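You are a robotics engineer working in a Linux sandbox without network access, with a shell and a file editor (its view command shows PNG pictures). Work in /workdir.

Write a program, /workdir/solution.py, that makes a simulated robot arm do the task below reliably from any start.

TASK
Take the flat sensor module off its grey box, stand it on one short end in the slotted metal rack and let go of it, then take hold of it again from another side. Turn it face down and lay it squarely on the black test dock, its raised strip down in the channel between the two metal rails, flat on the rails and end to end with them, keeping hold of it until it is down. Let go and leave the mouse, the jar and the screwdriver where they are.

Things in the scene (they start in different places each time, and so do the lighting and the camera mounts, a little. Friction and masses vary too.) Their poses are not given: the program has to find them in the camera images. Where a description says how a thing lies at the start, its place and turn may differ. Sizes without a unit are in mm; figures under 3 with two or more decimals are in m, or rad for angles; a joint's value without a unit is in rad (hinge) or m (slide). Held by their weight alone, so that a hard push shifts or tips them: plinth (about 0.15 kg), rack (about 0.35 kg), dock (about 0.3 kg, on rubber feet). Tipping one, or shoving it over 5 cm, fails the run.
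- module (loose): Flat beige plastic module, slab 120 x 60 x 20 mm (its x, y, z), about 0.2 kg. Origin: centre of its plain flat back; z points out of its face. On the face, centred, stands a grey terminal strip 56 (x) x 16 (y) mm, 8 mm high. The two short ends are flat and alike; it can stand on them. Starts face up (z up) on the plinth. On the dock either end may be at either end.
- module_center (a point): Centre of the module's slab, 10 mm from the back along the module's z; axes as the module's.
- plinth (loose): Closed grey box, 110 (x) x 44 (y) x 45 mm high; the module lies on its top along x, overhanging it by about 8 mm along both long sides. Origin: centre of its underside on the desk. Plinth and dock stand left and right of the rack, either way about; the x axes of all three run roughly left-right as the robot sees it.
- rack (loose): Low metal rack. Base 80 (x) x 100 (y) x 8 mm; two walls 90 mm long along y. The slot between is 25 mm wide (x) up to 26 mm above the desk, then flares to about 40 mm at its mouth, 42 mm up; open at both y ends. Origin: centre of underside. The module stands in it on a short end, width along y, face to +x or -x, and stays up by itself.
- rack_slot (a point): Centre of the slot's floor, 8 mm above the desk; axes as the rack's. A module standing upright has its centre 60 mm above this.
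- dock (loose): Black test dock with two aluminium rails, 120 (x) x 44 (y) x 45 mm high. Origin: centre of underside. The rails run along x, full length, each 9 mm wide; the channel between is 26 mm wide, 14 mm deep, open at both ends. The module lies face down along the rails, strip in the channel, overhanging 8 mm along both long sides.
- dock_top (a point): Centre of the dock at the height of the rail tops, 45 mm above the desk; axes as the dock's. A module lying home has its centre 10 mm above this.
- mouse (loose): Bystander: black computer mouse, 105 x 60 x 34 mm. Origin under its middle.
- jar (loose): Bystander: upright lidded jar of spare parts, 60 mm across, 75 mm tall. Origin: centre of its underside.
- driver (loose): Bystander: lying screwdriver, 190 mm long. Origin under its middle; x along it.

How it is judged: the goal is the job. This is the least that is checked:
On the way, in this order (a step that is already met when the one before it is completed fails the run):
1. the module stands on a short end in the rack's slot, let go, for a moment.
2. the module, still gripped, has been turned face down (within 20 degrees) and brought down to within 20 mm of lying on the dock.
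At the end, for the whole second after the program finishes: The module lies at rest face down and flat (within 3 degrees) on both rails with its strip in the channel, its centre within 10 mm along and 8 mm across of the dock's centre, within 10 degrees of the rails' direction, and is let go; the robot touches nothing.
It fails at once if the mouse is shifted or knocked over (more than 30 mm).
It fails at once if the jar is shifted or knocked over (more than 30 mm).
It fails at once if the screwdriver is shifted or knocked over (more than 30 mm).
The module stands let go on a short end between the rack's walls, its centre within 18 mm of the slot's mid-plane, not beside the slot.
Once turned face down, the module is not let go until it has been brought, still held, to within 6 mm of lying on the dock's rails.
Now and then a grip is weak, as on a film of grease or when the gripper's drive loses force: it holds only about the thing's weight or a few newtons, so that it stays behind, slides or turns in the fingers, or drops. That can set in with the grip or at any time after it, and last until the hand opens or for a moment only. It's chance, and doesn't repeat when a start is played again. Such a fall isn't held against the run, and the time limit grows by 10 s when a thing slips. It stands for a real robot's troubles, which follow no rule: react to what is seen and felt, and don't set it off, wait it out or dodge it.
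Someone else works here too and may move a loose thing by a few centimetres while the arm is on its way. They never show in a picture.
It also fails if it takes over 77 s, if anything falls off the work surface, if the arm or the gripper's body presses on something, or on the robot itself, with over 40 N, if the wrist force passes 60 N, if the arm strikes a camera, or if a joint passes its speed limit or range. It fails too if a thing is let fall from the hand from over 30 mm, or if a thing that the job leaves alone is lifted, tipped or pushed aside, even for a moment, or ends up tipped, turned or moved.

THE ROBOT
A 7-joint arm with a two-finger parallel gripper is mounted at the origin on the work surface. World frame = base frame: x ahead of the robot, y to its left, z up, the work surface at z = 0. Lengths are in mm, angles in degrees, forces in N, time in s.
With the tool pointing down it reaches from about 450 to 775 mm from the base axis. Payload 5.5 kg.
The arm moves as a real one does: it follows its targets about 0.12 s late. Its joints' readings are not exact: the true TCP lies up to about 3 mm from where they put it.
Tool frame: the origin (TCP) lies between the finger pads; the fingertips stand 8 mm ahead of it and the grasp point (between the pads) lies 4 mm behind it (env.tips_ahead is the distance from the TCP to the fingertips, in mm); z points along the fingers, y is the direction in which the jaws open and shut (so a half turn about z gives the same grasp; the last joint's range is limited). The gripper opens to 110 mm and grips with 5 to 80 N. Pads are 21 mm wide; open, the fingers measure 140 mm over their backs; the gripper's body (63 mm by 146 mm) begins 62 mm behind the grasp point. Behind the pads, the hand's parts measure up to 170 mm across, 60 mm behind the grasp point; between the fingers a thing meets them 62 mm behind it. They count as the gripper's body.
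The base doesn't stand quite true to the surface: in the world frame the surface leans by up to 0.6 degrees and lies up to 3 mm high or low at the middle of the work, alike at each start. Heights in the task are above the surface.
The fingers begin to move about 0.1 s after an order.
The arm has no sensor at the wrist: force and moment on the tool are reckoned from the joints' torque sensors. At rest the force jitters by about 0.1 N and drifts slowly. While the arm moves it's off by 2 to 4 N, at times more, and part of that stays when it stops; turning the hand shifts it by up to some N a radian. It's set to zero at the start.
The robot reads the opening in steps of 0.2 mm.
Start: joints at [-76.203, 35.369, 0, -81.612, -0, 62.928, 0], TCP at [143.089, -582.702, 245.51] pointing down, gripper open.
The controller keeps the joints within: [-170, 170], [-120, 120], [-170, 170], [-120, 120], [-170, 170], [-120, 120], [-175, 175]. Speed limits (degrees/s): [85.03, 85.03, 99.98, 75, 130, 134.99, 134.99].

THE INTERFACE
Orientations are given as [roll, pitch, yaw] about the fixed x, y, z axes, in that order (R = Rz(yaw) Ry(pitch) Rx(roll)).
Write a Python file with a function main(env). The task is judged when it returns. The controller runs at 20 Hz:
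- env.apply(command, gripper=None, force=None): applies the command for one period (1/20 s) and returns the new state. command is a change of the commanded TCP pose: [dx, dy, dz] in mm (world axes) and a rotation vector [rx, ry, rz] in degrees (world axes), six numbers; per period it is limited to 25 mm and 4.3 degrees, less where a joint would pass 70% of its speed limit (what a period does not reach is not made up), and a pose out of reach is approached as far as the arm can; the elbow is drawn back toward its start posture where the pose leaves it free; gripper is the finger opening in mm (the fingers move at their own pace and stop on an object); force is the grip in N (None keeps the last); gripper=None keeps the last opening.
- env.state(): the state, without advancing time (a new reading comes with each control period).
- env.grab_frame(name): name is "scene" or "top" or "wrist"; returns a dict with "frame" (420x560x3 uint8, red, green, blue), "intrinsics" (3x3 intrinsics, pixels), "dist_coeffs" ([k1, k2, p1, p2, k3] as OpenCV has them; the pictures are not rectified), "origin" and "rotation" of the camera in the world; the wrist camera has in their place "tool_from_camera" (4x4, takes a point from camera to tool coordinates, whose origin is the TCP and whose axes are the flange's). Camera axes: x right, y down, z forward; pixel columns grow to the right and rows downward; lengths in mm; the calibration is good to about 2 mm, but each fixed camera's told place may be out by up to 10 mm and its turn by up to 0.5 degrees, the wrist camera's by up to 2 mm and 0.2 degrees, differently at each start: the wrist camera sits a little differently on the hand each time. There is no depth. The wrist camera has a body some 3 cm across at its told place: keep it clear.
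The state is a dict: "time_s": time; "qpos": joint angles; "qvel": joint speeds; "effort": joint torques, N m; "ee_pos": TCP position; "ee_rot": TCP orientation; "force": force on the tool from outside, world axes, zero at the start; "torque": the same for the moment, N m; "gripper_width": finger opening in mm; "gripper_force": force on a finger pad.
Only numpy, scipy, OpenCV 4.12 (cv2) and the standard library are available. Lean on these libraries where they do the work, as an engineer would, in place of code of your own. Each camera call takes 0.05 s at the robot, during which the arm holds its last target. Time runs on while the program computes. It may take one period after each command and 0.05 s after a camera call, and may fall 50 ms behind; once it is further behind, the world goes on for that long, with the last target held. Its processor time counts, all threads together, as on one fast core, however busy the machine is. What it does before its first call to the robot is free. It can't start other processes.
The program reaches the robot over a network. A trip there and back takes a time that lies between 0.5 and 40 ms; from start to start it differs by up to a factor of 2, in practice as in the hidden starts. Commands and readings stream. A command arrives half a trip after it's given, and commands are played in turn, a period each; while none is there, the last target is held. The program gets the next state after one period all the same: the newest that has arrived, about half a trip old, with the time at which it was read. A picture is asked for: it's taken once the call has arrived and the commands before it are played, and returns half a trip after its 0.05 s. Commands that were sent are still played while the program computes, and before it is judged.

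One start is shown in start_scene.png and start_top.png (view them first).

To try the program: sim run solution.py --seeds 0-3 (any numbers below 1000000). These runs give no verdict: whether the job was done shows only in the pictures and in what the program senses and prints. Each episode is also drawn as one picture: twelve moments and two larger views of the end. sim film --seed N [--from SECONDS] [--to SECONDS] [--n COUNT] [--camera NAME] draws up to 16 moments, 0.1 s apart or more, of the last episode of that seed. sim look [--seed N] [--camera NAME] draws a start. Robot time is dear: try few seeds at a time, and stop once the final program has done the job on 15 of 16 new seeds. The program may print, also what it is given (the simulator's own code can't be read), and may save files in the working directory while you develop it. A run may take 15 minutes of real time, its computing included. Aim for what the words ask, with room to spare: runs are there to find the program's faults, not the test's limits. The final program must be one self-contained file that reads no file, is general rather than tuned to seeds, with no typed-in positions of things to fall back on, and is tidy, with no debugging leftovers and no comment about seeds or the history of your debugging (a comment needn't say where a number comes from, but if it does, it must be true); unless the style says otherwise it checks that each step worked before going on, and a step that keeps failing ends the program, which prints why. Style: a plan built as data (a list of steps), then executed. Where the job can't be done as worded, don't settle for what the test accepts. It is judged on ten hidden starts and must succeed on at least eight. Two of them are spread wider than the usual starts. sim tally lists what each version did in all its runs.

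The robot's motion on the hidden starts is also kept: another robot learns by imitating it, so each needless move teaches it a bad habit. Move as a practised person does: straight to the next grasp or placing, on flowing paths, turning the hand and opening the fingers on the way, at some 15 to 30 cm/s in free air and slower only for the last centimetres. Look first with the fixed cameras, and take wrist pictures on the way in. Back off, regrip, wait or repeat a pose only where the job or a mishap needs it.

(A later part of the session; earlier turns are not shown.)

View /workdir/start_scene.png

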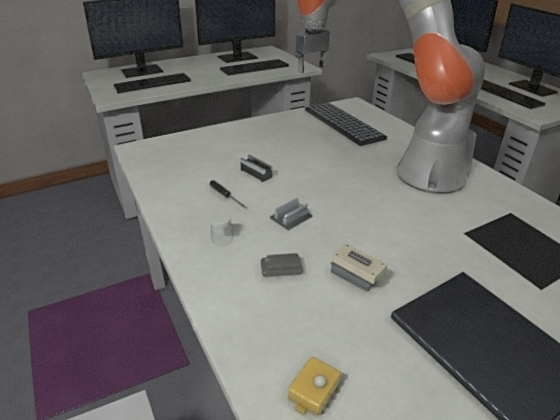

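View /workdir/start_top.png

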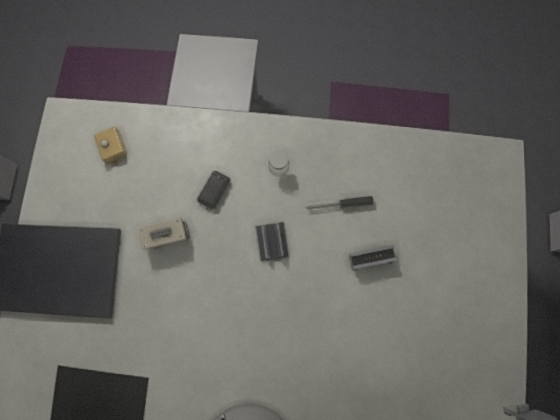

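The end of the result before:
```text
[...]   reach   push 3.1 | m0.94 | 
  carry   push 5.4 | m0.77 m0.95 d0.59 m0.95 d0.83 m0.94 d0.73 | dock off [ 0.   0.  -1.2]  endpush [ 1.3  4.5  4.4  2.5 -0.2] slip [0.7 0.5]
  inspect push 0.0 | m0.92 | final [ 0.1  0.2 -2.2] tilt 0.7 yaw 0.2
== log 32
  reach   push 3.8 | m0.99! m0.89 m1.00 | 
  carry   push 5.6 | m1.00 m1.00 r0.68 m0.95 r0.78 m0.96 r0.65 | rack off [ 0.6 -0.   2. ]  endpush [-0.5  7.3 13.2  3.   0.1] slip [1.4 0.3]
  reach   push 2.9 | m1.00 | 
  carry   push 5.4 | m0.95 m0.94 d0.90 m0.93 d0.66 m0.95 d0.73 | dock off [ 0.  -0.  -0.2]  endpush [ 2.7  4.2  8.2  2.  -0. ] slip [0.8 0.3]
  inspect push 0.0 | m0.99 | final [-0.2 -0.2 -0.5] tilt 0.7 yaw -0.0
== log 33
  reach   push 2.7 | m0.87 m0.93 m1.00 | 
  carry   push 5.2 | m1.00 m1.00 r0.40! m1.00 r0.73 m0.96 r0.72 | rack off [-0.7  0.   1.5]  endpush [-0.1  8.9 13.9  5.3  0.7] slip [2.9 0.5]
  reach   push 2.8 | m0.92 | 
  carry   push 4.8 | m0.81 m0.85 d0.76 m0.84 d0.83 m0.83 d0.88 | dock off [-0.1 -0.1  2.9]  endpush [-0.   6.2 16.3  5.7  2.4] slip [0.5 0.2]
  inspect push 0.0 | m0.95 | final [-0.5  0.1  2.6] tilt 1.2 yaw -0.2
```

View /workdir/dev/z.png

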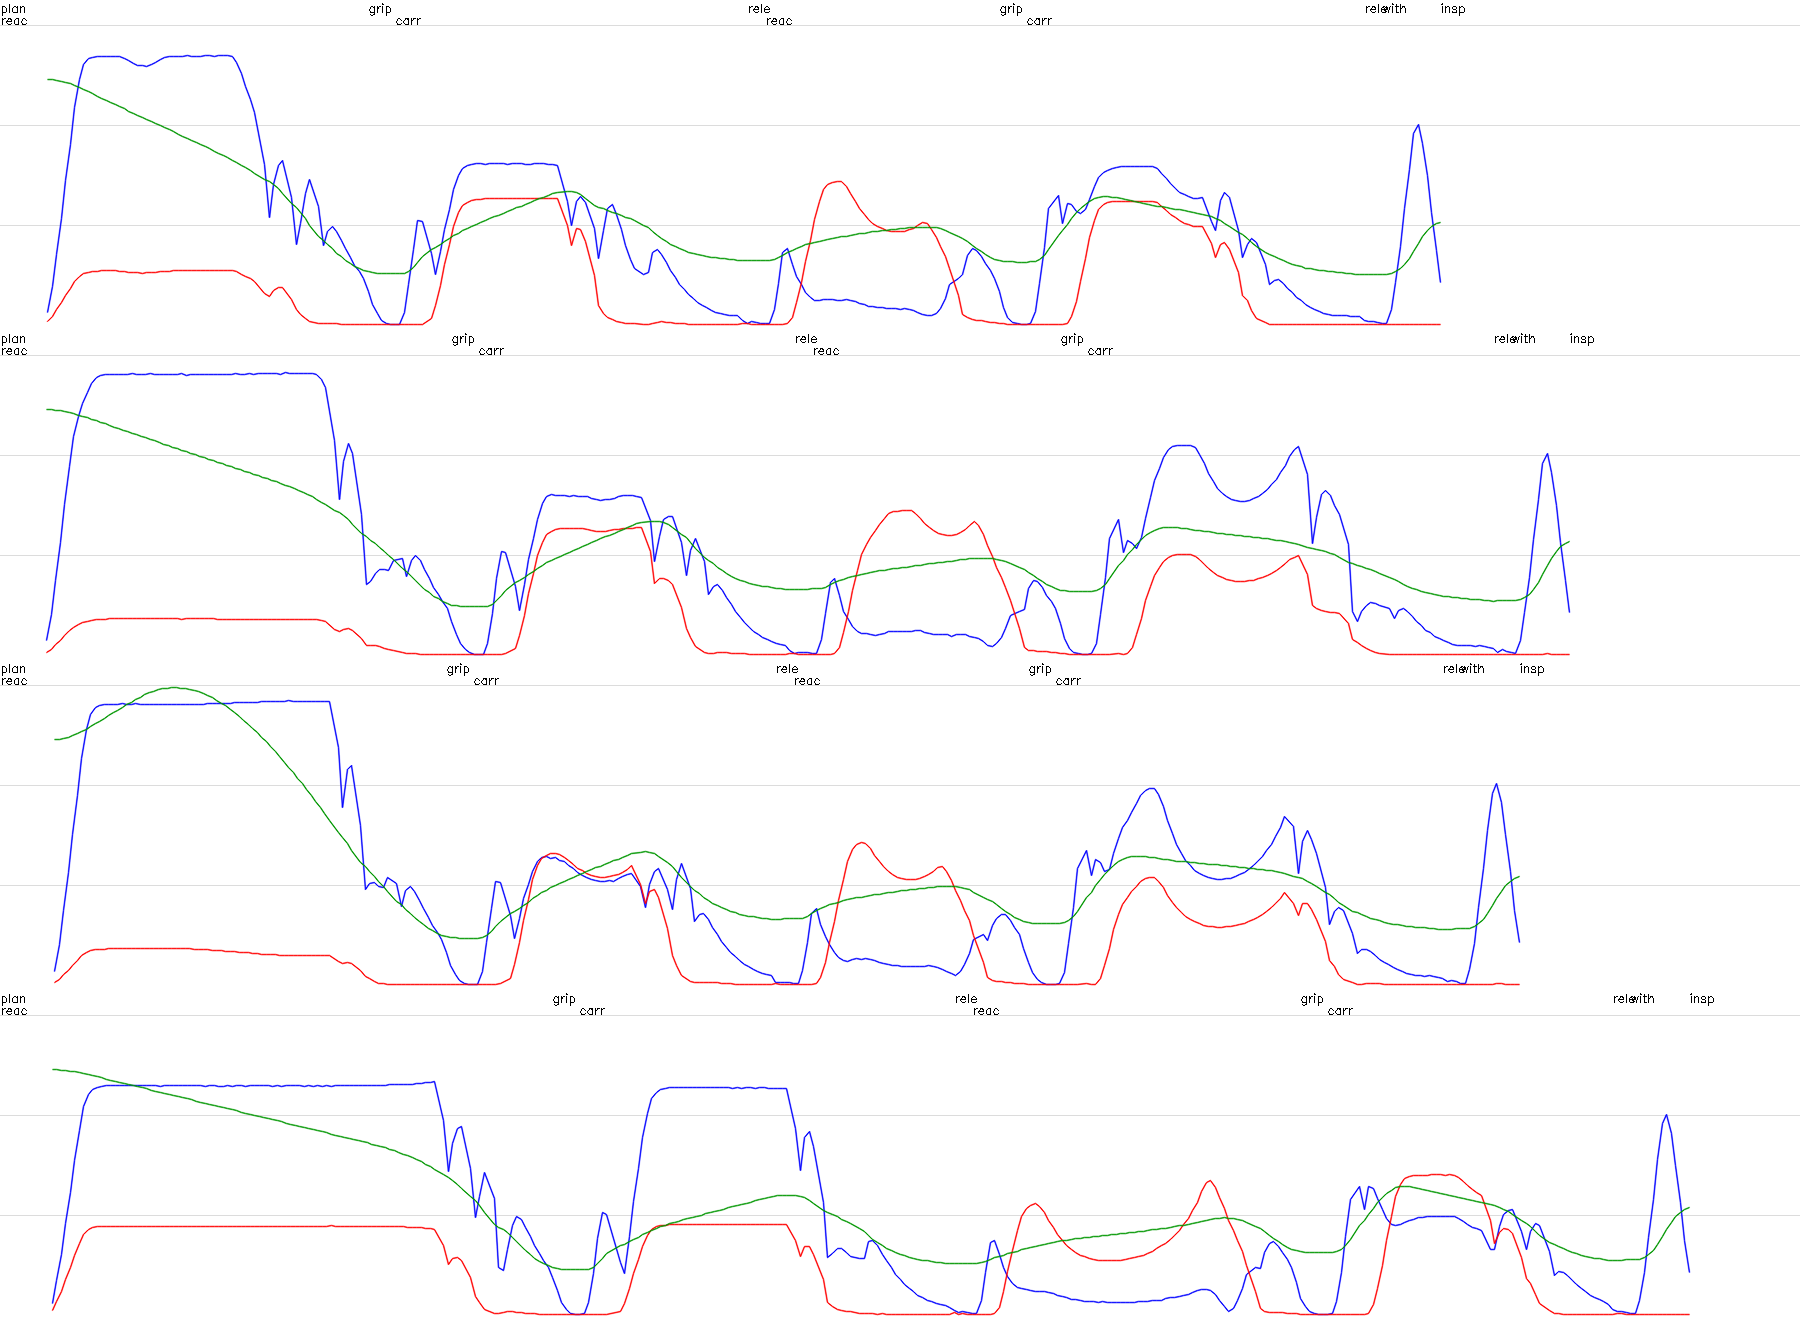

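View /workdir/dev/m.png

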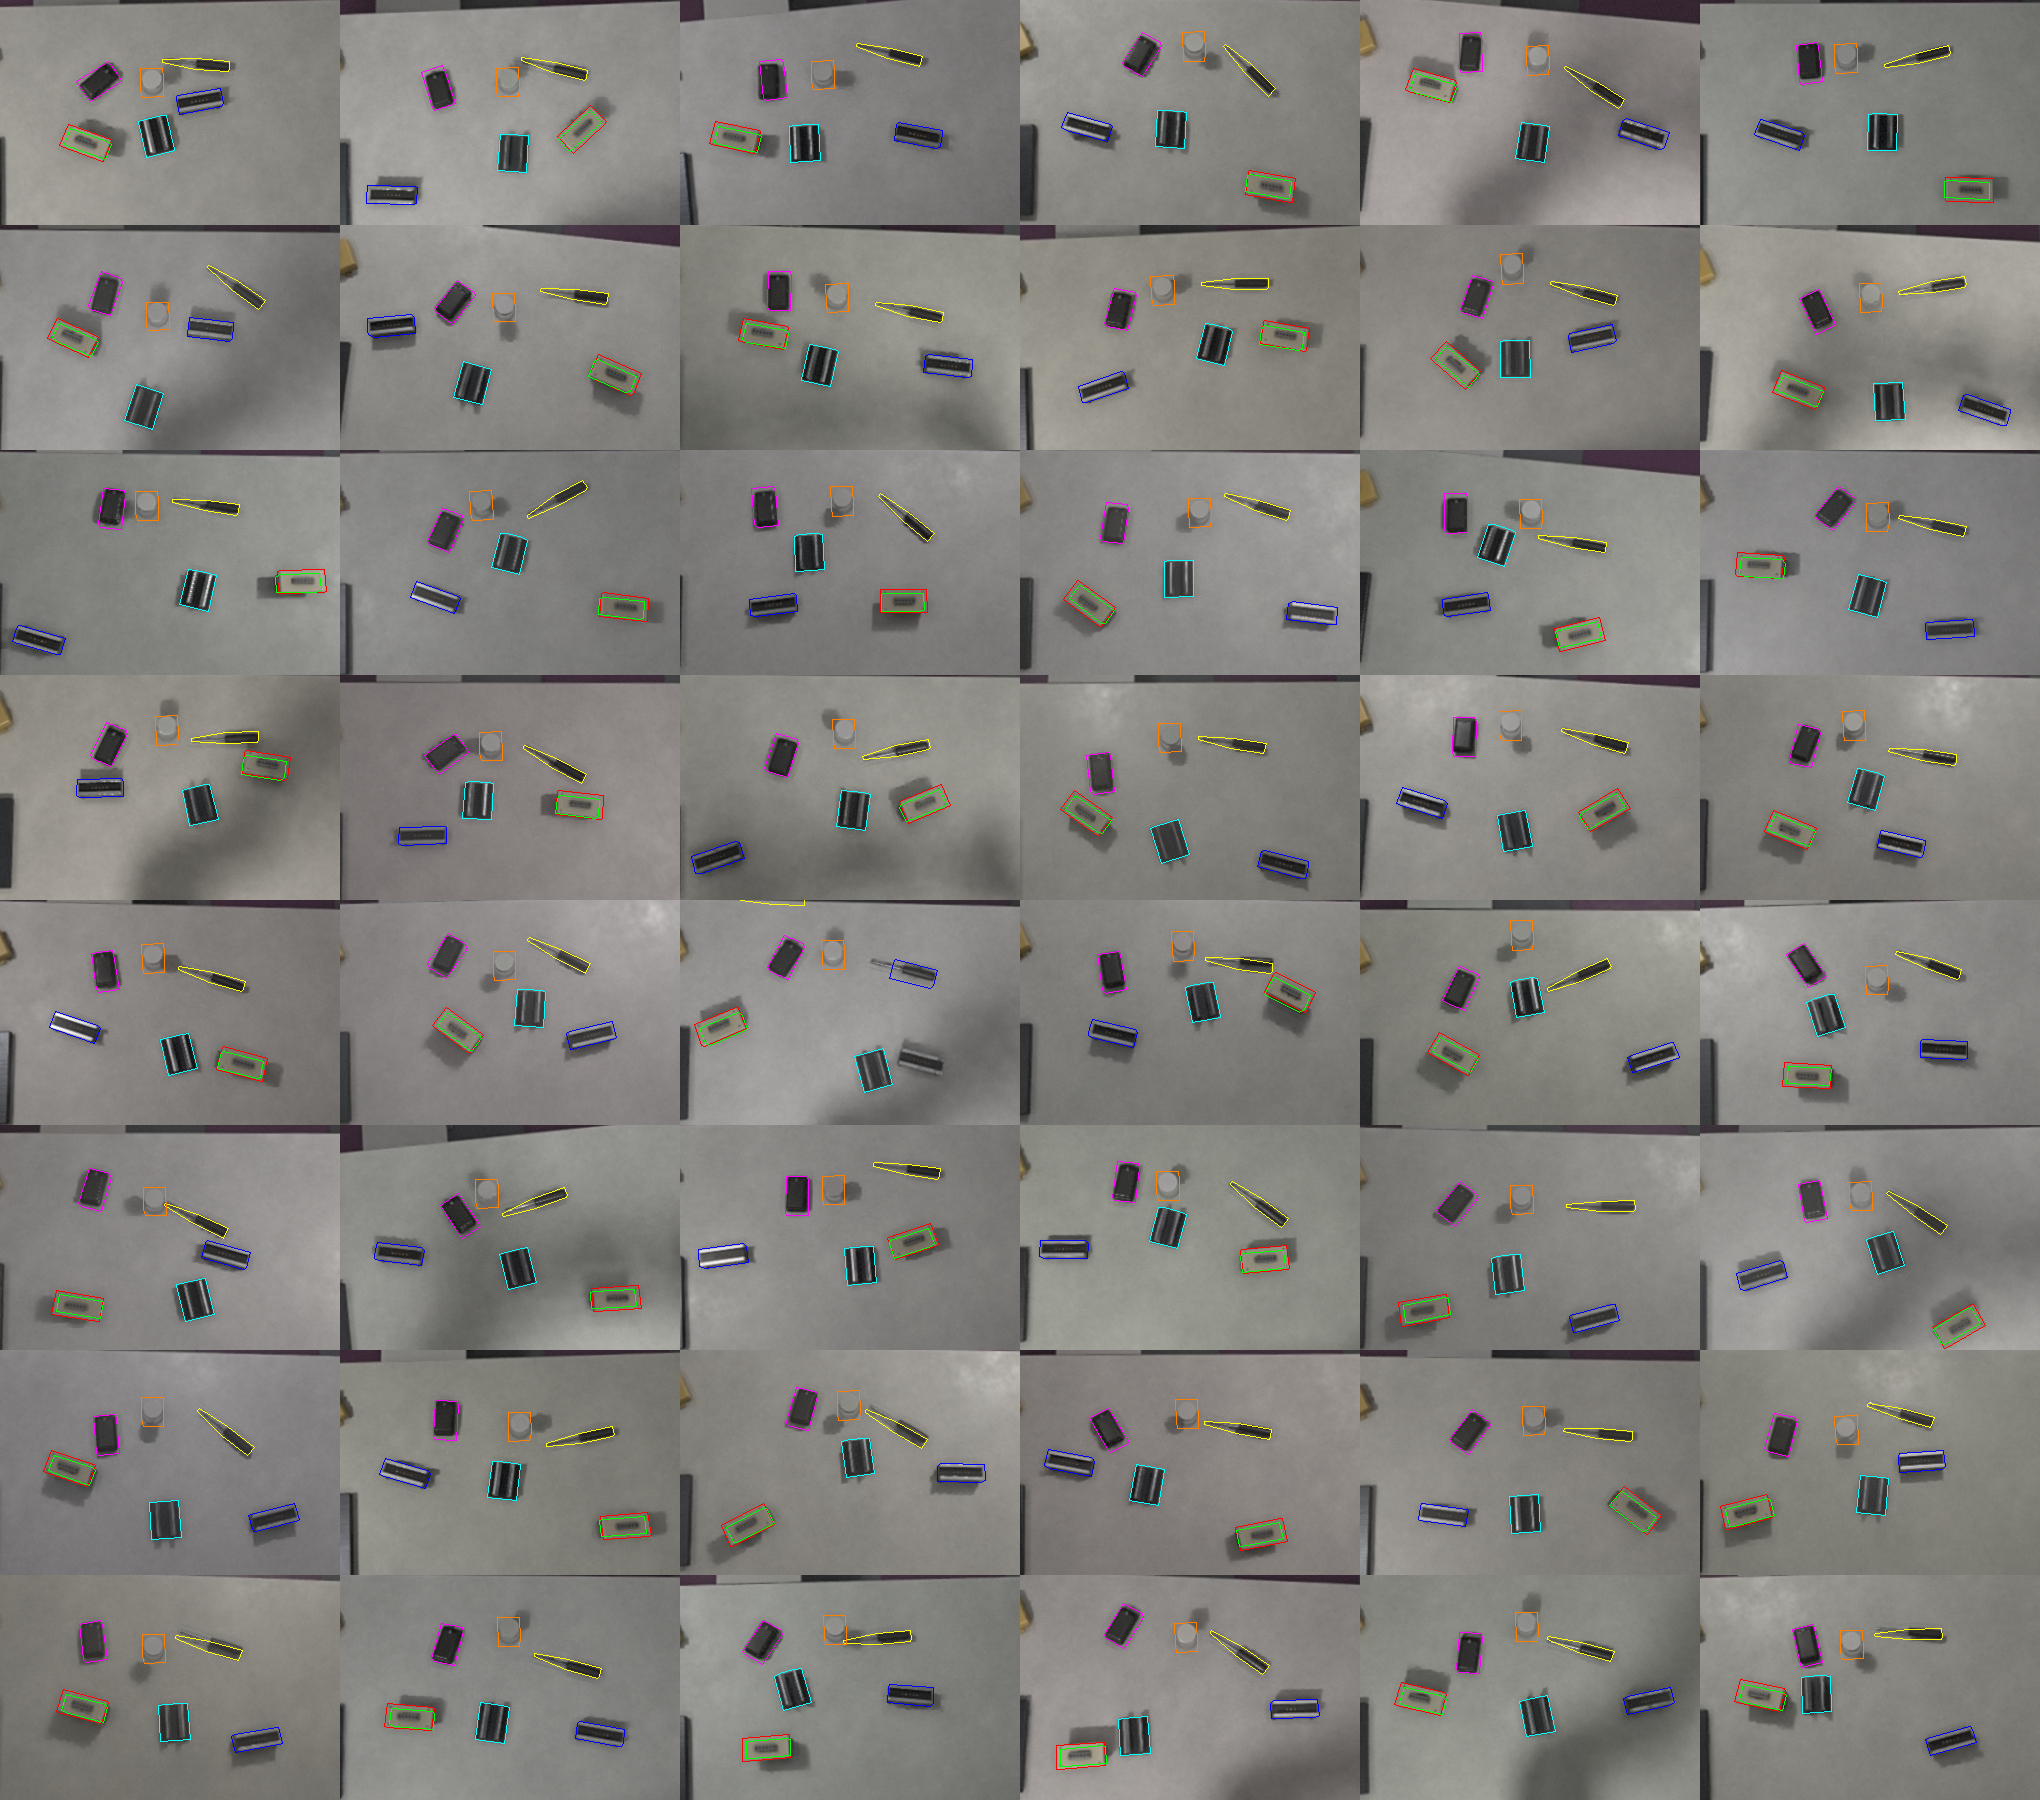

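```bash
cd /workdir && cat dev/p1_vision.py && cat dev/t2.py
```

```bash
cd /workdir && cat dev/p2_motion.py
```

```bash
cd /workdir && cat dev/p3_job.py; sim tally
```

```text
"""Stand the sensor module in the rack, regrip it, and lay it face down on the dock.

Lengths are in mm and poses are 4x4 matrices. The module's pose is that of its slab's centre.
"""
from collections import deque, namedtuple
from dataclasses import dataclass
from itertools import product

import cv2
import numpy as np
from scipy.interpolate import BSpline
from scipy.linalg import eigvalsh
from scipy.spatial.transform import Rotation

cv2.setNumThreads(1)

UP = np.array([0.0, 0.0, 1.0])
PERIOD = 0.05


class Mishap(Exception):
    """A step went wrong; the job is planned afresh from how things are now."""


class Failure(Exception):
    """The job cannot go on."""


# ---------------------------------------------------------------- geometry

def pose(position=(0, 0, 0), rotation=np.eye(3)):
    matrix = np.eye(4)
    matrix[:3, :3], matrix[:3, 3] = rotation, position
    return matrix


def turn(axis, degrees):
    return Rotation.from_euler(axis, degrees, degrees=True).as_matrix()


def transform(matrix, points):
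    return points @ matrix[:3, :3].T + matrix[:3, 3]


def shifted(matrix, offset):
    return pose(matrix[:3, 3] + offset, matrix[:3, :3])


def unit(vectors):
    return vectors / np.maximum(np.linalg.norm(vectors, axis=-1, keepdims=True), 1e-9)


def difference(a, b):
    """Shift and rotation vector (degrees), in world axes, that take pose b to pose a."""
    rotation = Rotation.from_matrix(a[:3, :3] @ b[:3, :3].T)
    return np.r_[a[:3, 3] - b[:3, 3], rotation.as_rotvec(degrees=True)]


def displaced(matrix, change):
    rotation = Rotation.from_rotvec(change[3:], degrees=True).as_matrix()
    return pose(matrix[:3, 3] + change[:3], rotation @ matrix[:3, :3])


def apart(a, b):
    """Distance and angle between two poses."""
    return np.linalg.norm(difference(a, b).reshape(2, 3), axis=1)


def bearing(vectors):
    return np.degrees(np.arctan2(vectors[..., 1], vectors[..., 0]))


def levelled(matrix):
    return pose(matrix[:3, 3], turn("z", bearing(matrix[:3, 0])))


# ---------------------------------------------------------------- shapes

DESK, DARK, METAL, SHADED, BEIGE = range(5)  # SHADED: upright metal, which may mirror dark parts
CORNERS = np.array(list(product((-1, 1), repeat=3)), float)
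SIDES = (-1, 1)

# For an edge between two finishes: +1 if the first is the lighter (for beige, the yellower), 0 if
# either may be, and how far such an edge can be relied on to show.
EDGE_SIGN, EDGE_WORTH = np.zeros((2, 5, 5), np.float32)
for *pair, polarity, reliance in ((DESK, DARK, 1, 1.0), (METAL, DARK, 1, 1.0), (METAL, SHADED, 1, 0.5),
                                  (SHADED, DARK, 1, 0.2), (METAL, DESK, 0, 0.5), (SHADED, DESK, 0, 0.5),
                                  (BEIGE, DESK, 1, 1.0), (BEIGE, METAL, 1, 0.7)):
    EDGE_SIGN[pair, pair[::-1]], EDGE_WORTH[pair, pair[::-1]] = (polarity, -polarity), reliance

Outline = namedtuple("Outline", "points normals sign worth outer")


def subset(outline, chosen):
    return Outline(*(field[chosen] for field in outline))


def box(centre, size, finish=METAL, pitch=0):
    return pose(centre, turn("y", pitch)), np.array(size) / 2, finish


class Shape:
    """A rigid thing made of boxes, with points sampled along their edges."""

    SPACING = 2.0

    def __init__(self, *boxes):
        self.frames, self.halves, self.finishes = map(np.array, zip(*boxes))
        self.channel = "yellowness" if BEIGE in self.finishes else "brightness"
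        self.corners = np.vstack([transform(frame, CORNERS * half) for frame, half, _ in boxes])
        points, tangents, weights = [], [], []
        for (frame, half, _), axis in product(boxes, range(3)):
            count = round(2 * half[axis] / self.SPACING)
            along = np.outer((np.arange(count) + 0.5) * 2, np.eye(3)[axis]) / max(count, 1)
            for corner in CORNERS[CORNERS[:, axis] < 0]:
                points.append(transform(frame, (corner + along) * half))
                tangents.append(np.tile(frame[:3, axis], (count, 1)))
                weights.append(np.full(count, min(np.sqrt(35 / half[axis]), 1.6)))
        self.points, self.tangents = np.vstack(points), np.vstack(tangents)
        self.weights = np.concatenate(weights)  # so that long edges do not outvote short ones

    def cast(self, eye, targets):
        """First hits of rays from the eye: share of the way to each target, and the finish hit."""
        rotations = self.frames[:, :3, :3].transpose(0, 2, 1)
        origin = rotations @ (eye - self.frames[:, :3, 3])[..., None]
        inverse = 1 / (rotations @ (targets - eye).T + 1e-9)
        middle, span = -origin * inverse, self.halves[..., None] * np.abs(inverse)
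        enter, leave = (middle - span).max(1), (middle + span).min(1)
        enter[(enter > leave) | (enter < 0)] = np.inf
        share = enter.min(0)
        return share, np.where(np.isfinite(share), self.finishes[enter.argmin(0)], DESK)

    def outline(self, eye, pixel):
        """Points a few pixels apart on the visible edges between different finishes."""
        normals = np.cross(self.tangents, unit(self.points - eye))
        run = np.cumsum(np.linalg.norm(normals, axis=1)) * self.SPACING / min(4 * pixel, 4)
        chosen = np.diff(np.floor(run), prepend=-1) > 0
        points, normals = self.points[chosen], unit(normals[chosen])
        rays = [points, points + 1.2 * pixel * normals, points - 1.2 * pixel * normals]
        share, (_, one, other) = (a.reshape(3, -1) for a in self.cast(eye, np.vstack(rays)))
        worth = EDGE_WORTH[one, other] * self.weights[chosen] * (share[0] > 0.997)
        if self.channel == "yellowness":
            worth *= (one == BEIGE) | (other == BEIGE)
        outer = np.float32(one == DESK) - (other == DESK)
        return subset(Outline(points, normals, EDGE_SIGN[one, other], worth, outer), worth > 0)

    def distance(self, points):
        """Signed distance of each point from the shape."""
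        nearest = np.inf
        for frame, half in zip(self.frames, self.halves):
            excess = np.abs((points - frame[:3, 3]) @ frame[:3, :3]) - half
            x, y, z = np.moveaxis(excess, -1, 0)
            outside = np.sqrt(sum(np.maximum(c, 0) ** 2 for c in (x, y, z)))
            nearest = np.minimum(nearest, outside + np.minimum(np.maximum(np.maximum(x, y), z), 0))
        return nearest


SHAPES = {
    "module": Shape(box((0, 0, 0), (120, 60, 20), BEIGE), box((0, 0, 14), (56, 16, 8))),
    "rack": Shape(box((0, 0, 4), (80, 100, 8), DARK),
                  *[box((s * 17.5, 0, 17), (10, 90, 18), SHADED) for s in SIDES],
                  *[box((s * 18.5, 0, 32.9), (5, 90, 17.7), pitch=s * 25) for s in SIDES]),
    "dock": Shape(box((0, 0, 16), (120, 44, 30), DARK),  # the rails' inner faces and bevels look dark
                  *[box((0, s * 17.65, 38), (120, 8.7, 14)) for s in SIDES],
                  *[box((0, s * 13.25, 37.9), (119.6, 0.1, 13.8), DARK) for s in SIDES]),
    "plinth": Shape(box((0, 0, 22.5), (110, 44, 45))),
    "jar": Shape(box((0, 0, 37.5), (60, 60, 75))),
    "mouse": Shape(box((0, 0, 17), (105, 60, 34), DARK)),
    "driver": Shape(box((-48, 0, 12), (94, 24, 24), DARK), box((47, 0, 12), (96, 7, 7), DARK)),
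    "finger": Shape(box((0, 0, -36), (22, 15, 89))),
    "palm": Shape(box((0, 0, -88), (66, 180, 24))),
}


# ---------------------------------------------------------------- vision

Fit = namedtuple("Fit", "pose support count spread")


def sample(image, u, v, border=0.0):
    return cv2.remap(image, np.float32(u), np.float32(v), cv2.INTER_LINEAR, borderValue=border)


class View:
    """An undistorted picture and the pose of the camera that took it."""

    CONTRAST = {"brightness": 30.0, "yellowness": 10.0}
    maps = {}

    def __init__(self, shot, camera):
        self.camera, self.K = camera, np.asarray(shot["intrinsics"], float)
        self.P = self.K @ np.linalg.inv(camera)[:3]
        key = self.K.tobytes()
        if key not in self.maps:
            self.maps[key] = cv2.initUndistortRectifyMap(
                self.K, np.asarray(shot["dist_coeffs"]), None, self.K,
                shot["frame"].shape[1::-1], cv2.CV_16SC2)
        self.colour = cv2.remap(shot["frame"], *self.maps[key], cv2.INTER_LINEAR)
        red, green, blue = cv2.split(cv2.GaussianBlur(np.float32(self.colour), (5, 5), 0.7))
        warm = (red + green) / 2
        desk = warm[::8, ::8] >= np.median(warm[::8, ::8])
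        tint = np.median((warm[::8, ::8] / (blue[::8, ::8] + 0.1))[desk])
        self.desk_level = np.median(warm[::8, ::8][desk])
        self.channels = {"brightness": (red + green + blue) / 3, "yellowness": warm - tint * blue}
        self.blockers = []  # (shape, pose) of what may stand in front
        self.hidden = np.zeros(red.shape, np.uint8)  # pixels of what surely does
        cv2.rectangle(self.hidden, (0, 0), (red.shape[1] - 1, red.shape[0] - 1), 1, 7)

    def project(self, points):
        h = points @ self.P[:, :3].T + self.P[:, 3]
        return h[..., :2] / np.maximum(h[..., 2:], 1.0)

    def rays(self, pixels):
        return np.c_[pixels, np.ones(len(pixels))] @ np.linalg.inv(self.P[:, :3]).T

    def on_plane(self, pixels, height):
        rays, eye = self.rays(pixels), self.camera[:3, 3]
        return eye + rays * (height - eye[2]) / rays[:, 2:]

    def hide(self, shape, place):
        pixels = self.project(transform(place, shape.corners))
        hull = cv2.convexHull(np.int32(np.clip(pixels, -9000, 9000)))
        cv2.fillConvexPoly(self.hidden, hull, 1)
        cv2.polylines(self.hidden, [hull], True, 1, 5)

    def masked(self, channel):
        return np.where(self.hidden, np.float32("nan"), self.channels[channel])

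    def pixel_size(self, place):
        return np.linalg.norm(place[:3, 3] - self.camera[:3, 3]) / self.K[0, 0]

    def outline(self, shape, place):
        """The shape's outline, less what the blockers cover or nearly cover."""
        eye = self.camera[:3, 3]
        outline = shape.outline(transform(np.linalg.inv(place), eye), self.pixel_size(place))
        for blocker, at in self.blockers:
            local = np.linalg.inv(at)
            near = np.vstack([outline.points + 1.5 * side * outline.normals for side in SIDES])
            share = blocker.cast(transform(local, eye), transform(local @ place, near))[0]
            outline = subset(outline, (share > 0.99).reshape(2, -1).all(0))
        return outline


def grid(reach, step, axes=np.eye(3)[:2]):
    line = np.arange(-(reach // step), reach // step + 1) * step
    return np.array([(a, b) for a in line for b in line if np.hypot(a, b) <= reach + step]) @ axes


def search(view, shape, place, shifts, turns, peaks=1, points=70):
    """Shifts and turns about the vertical that best explain the contrast across a shape's outline
    and leave nothing of it sticking out. Returns (score, pose) pairs, the best first."""
    outline = view.outline(shape, place)
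    if not len(outline.points):
        return [(0.0, place)]
    total = np.cumsum(outline.worth)
    edge, normal, sign, _, outer = subset(
        outline, np.searchsorted(total, (np.arange(points) + 0.5) * total[-1] / points))
    margin = max(2.5, 1.3 * view.pixel_size(place))
    halo = (edge + (margin + 7) * outer[:, None] * normal)[outer != 0][::2]
    probes = np.vstack([edge + margin * normal, edge - margin * normal, halo])
    image, contrast = view.masked(shape.channel), view.CONTRAST[shape.channel]
    moves = np.float32(view.P[:, :3] @ shifts.T)[:, None]
    places, scores = [displaced(place, np.r_[0, 0, 0, UP * degrees]) for degrees in turns], []
    for turned in places:
        base = np.float32(transform(turned, probes) @ view.P[:, :3].T + view.P[:, 3])
        u, v, w = base.T[:, :, None] + moves
        one, other, outside = np.split(sample(image, u / w, v / w, np.nan), [points, 2 * points])
        step = np.clip(cv2.patchNaNs(one - other, 0) / contrast, -1, 1)
        stray = outside - 5 if shape.channel == "yellowness" else 0.5 * view.desk_level - outside
        stray = np.clip(np.nan_to_num(stray) / contrast, 0, 1)
        scores.append((sign @ step + 0.5 * np.float32(sign == 0) @ np.abs(step) - 2 * stray.sum(0)) / points)
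    best_turn, best = np.argmax(scores, 0), np.max(scores, 0)
    found = []
    for _ in range(peaks):
        i = best.argmax()
        found.append((float(best[i]), shifted(places[best_turn[i]], shifts[i])))
        best[np.linalg.norm(shifts - shifts[i], axis=1) < 8] = -np.inf
    return found


def match_edges(view, images, channel, place, outline, reach):
    """Look across each outline point for its edge: residuals in pixels, Jacobians, how clearly
    each edge shows, and its worth."""
    points, sign = transform(place, outline.points), outline.sign[:, None]
    pixels = view.project(points)
    across = unit(view.project(transform(place, outline.points + 0.1 * outline.normals)) - pixels)
    steps = np.arange(-np.ceil(reach) - 1, np.ceil(reach) + 1.25, 0.5)
    u, v = (pixels[:, None] + steps[:, None] * across[:, None]).transpose(2, 0, 1)
    slopes = {}
    for name, image in images.items():
        profile = sample(image, u, v, np.nan) / view.CONTRAST[name]
        slopes[name] = profile[:, 2:] - profile[:, :-2]
    slope, steps = slopes[channel], steps[1:-1]
    if channel == "yellowness":  # colour is blurred in the pictures; brightness sharpens the edge
        slope = slope * (1 + np.minimum(np.abs(slopes["brightness"]), 1))
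    seen = np.isfinite(slope[:, np.abs(steps) <= 2]).all(1)
    slope = np.nan_to_num(np.where(sign == 0, np.abs(slope), sign * slope))
    peak = (slope[:, 1:-1] >= slope[:, :-2]) & (slope[:, 1:-1] > slope[:, 2:])
    index = (peak * slope[:, 1:-1] * np.exp(-(steps[1:-1] / reach) ** 2)).argmax(1)
    rows = np.arange(len(points))
    before, top, after = (slope[rows, index + i] for i in range(3))
    residual = steps[index + 1] + np.clip(
        0.25 * (before - after) / np.minimum(before - 2 * top + after, -1e-6), -0.5, 0.5)
    clarity = np.clip((top * peak[rows, index] - 0.08) / 0.15, 0, 1)
    depth = points @ view.P[2, :3] + view.P[2, 3]
    gradient = across @ view.P[:2, :3] - np.outer((across * pixels).sum(1), view.P[2, :3])
    gradient /= np.maximum(depth, 1.0)[:, None]
    jacobian = np.c_[gradient, np.radians(np.cross(points - place[:3, 3], gradient))]
    return residual[seen], jacobian[seen], clarity[seen], outline.worth[seen]


def refine(views, shape, start, sigma, axes=np.eye(3), reaches=(5, 3, 2, 1.5), expected=None):
    """Fit a pose to the edges in the views. sigma says how far it may stray from what is expected
    (by default the start), along and about the axes. The fit's support is the share of the edges
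    that agree with it, overall and in its weakest direction; its spread is its uncertainty."""
    expected = start if expected is None else expected
    frame = np.kron(np.eye(2), axes)
    prior = frame @ np.diag(1 / np.square(sigma, dtype=float)) @ frame.T
    images = [{name: view.masked(name) for name in {shape.channel, "brightness"}} for view in views]
    place = start
    for index, reach in enumerate(reaches):
        if index % 2 == 0:
            outlines = [view.outline(shape, place) for view in views]
        matches = [match_edges(view, image, shape.channel, place, outline,
                               max(2, reach / view.pixel_size(place)))
                   for view, image, outline in zip(views, images, outlines) if len(outline.points)]
        if sum(len(match[0]) for match in matches) < 12:
            return Fit(start, 0.0, 0, np.inf)
        residual, jacobian, clarity, worth = map(np.concatenate, zip(*matches))
        strayed, change = difference(place, expected), np.zeros(6)
        for scale in (reach, reach / 2, reach / 3):
            weight = worth * clarity / (1 + ((residual - jacobian @ change) / scale) ** 2) ** 2
            information = jacobian.T * weight @ jacobian + prior
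            change = np.linalg.solve(information, jacobian.T @ (weight * residual) - prior @ strayed)
        place = displaced(place, change)
    agreeing = worth * clarity * (np.abs(residual - jacobian @ change) < 1.3)
    spread = np.sqrt(np.trace(np.linalg.inv(information)[:3, :3]))
    shift = jacobian[:, :3]
    weakest = eigvalsh(shift.T * agreeing @ shift, shift.T * worth @ shift + 1e-3 * np.eye(3))[0]
    return Fit(place, (agreeing.sum() / worth.sum() + weakest) / 2, worth.sum(), spread)


def trusted(fit):
    return fit.support > 0.5 and fit.count >= 40 and fit.spread < 2


def best_fit(fits):
    return max(fits, key=lambda fit: (trusted(fit), (fit.support - 0.25) * np.sqrt(fit.count)))


def track(view, shape, old, sigma, reach):
    """The best fit of a resting thing within reach of where it was."""
    shifts = np.vstack([grid(reach, 4) + (height / 2, 0, height) for height in (-4, 0, 4)])
    starts = [old] + [place for _, place in search(view, shape, old, shifts, range(-18, 19, 6), 3, 56)]
    return best_fit([refine([view], shape, start, sigma, expected=old) for start in starts])


def blobs(mask, smallest):
    """The pixel coordinates of each large enough patch of a mask."""
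    count, labels, stats, _ = cv2.connectedComponentsWithStats(np.uint8(mask))
    return [cv2.findNonZero(np.uint8(labels == i))[:, 0].astype(float)
            for i in range(1, count) if stats[i, cv2.CC_STAT_AREA] >= smallest]


def beige_patches(view, faintest, strongest, smallest):
    """Patches of pixels whose yellow tint lies between that of the desk and that of yellow things."""
    tint = cv2.blur(view.channels["yellowness"] / (view.channels["brightness"] + 20), (3, 3))
    mask = np.uint8((tint > faintest) & (view.hidden == 0))
    mask = cv2.morphologyEx(mask, cv2.MORPH_OPEN, np.ones((3, 3), np.uint8))
    return [patch for patch in blobs(mask, smallest)
            if np.percentile(tint[tuple(np.int32(patch.T[::-1]))], 80) < strongest]


def in_front(points):
    """Whether points lie on the part of the desk in front of the robot."""
    x, y = points[..., 0], points[..., 1]
    return (x > 280) & (np.hypot(x, y) < 1000)


def find_jar(view, things):
    """The jar, by its lid: a plain disc with a sharp round rim, seen in a plan of the lid's height."""
    cell, radius, height = 2.5, 26.5, 75.0
    x, y = np.meshgrid(np.arange(300, 1000, cell), np.arange(-500, 500, cell))
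    spots = np.dstack([x, y, np.full_like(x, height)])
    plan = sample(view.channels["brightness"], *view.project(spots).transpose(2, 0, 1))
    gx, gy = (cv2.Sobel(plan, cv2.CV_32F, *order) / 8 for order in ((1, 0), (0, 1)))
    energy = gx ** 2 + gy ** 2 + 2.0
    dx, dy = np.meshgrid(*[np.arange(-14, 15) * cell] * 2)
    distance, angle = np.hypot(dx, dy), 2 * np.arctan2(dy, dx)
    rim, lid = np.exp(-((distance - radius) / cell) ** 2), distance < radius - 2 * cell
    score = (cv2.filter2D((gx ** 2 - gy ** 2) / energy, -1, rim * np.cos(angle) / rim.sum())
             + cv2.filter2D(2 * gx * gy / energy, -1, rim * np.sin(angle) / rim.sum())
             - cv2.filter2D(1 - 2.0 / energy, -1, lid / lid.sum()) / 2)
    shade = 1 - cv2.blur(plan, (11, 11)) / (cv2.blur(plan, (61, 61)) + 1)
    score -= 3 * np.maximum(shade - 0.05, 0)
    best = np.argsort(-score, axis=None)[:500]
    spots = spots.reshape(-1, 3)[best] * (1, 1, 0)
    free = np.all([np.linalg.norm(spots[:, :2] - p[:2, 3], axis=1) > 45 for p in things.values()], 0)
    return pose(spots[free.argmax()])


def find_things(view):
    """Rough poses of all things in the view from above."""
    light = view.channels["brightness"]
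    desk = cv2.morphologyEx(light, cv2.MORPH_CLOSE, np.ones((45, 45), np.uint8))
    dark = cv2.morphologyEx(np.uint8(light < 0.62 * desk), cv2.MORPH_CLOSE, np.ones((5, 5), np.uint8))
    patches = {"brightness": blobs(dark, 120), "yellowness": beige_patches(view, 0.04, 0.18, 250)}
    sideways = range(-70, 71, 5)
    wanted = (("module", 55, sideways), ("dock", 0, sideways), ("rack", 0, range(-40, 41, 5)),
              ("mouse", 0, range(0, 180, 12)), ("driver", 0, range(0, 360, 10)))
    things = {}
    for name, height, turns in wanted:
        shape, found = SHAPES[name], []
        for pixels in patches[shape.channel]:
            spots = view.on_plane(pixels, height + 20)
            centre, extent = spots.mean(0) - 20 * UP, np.ptp(spots, axis=0).max()
            if not in_front(centre) or extent > 330:
                continue
            shifts = grid(np.clip(extent - 100, 16, 70) + 35 * (name == "driver"), 4)
            score, place = search(view, shape, pose(centre, turn("z", 90)), shifts, turns, points=50)[0]
            if all(apart(place, other)[0] > 60 for other in things.values()):
                around = view.project(transform(place, CORNERS * (shape.halves[0] + 25) * (1, 1, 0)))
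                level = sample(light, around[:, :1], around[:, 1:])
                found.append((score + 0.5 * level.min() / (level.max() + 1), place))
        if found:
            start = max(found, key=lambda f: f[0])[1]
            things[name] = refine([view], shape, start, (5, 5, 0.01, 0.01, 0.01, 5)).pose
        elif name in ("module", "dock", "rack"):
            raise Failure(f"the {name} is not in the picture from above")
        if name == "module":
            things["plinth"] = shifted(things[name], -height * UP)
    things["jar"] = find_jar(view, things)
    return things
import sys,pickle,time,glob; sys.path.insert(0,'dev')
from p1_vision import *
np.set_printoptions(precision=0,suppress=True,linewidth=200)
top=pickle.load(open('data/p2.pkl','rb'))['top'];ims=[]
for fn in sorted(glob.glob('tops/*.png')):
    f=dict(top,frame=cv2.imread(fn)[...,::-1].copy());t=time.process_time()
    v=View(f,pose(f['origin'],turn('xyz',f['rotation'])));T=find_things(v)
    print(fn,'%.2f'%(time.process_time()-t),*[(n,np.r_[T[n][:2,3],np.degrees(np.arctan2(T[n][1,0],T[n][0,0]))-90]) for n in ('module','rack','dock','jar')])
    im=v.colour[...,::-1].copy()
    for (n,p),c in zip(T.items(),[(0,0,255),(0,255,0),(255,0,0),(255,255,0),(255,0,255),(0,255,255),(0,128,255)]):
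        cv2.polylines(im,[cv2.convexHull(np.int32(np.round(v.project(transform(p,SHAPES[n].corners.reshape(-1,3))))))],True,c,1)
    ims.append(im[105:330,110:450])
cv2.imwrite('dev/m.png',np.vstack([np.hstack(ims[i*6:i*6+6]) for i in range(len(ims)//6)]))
```

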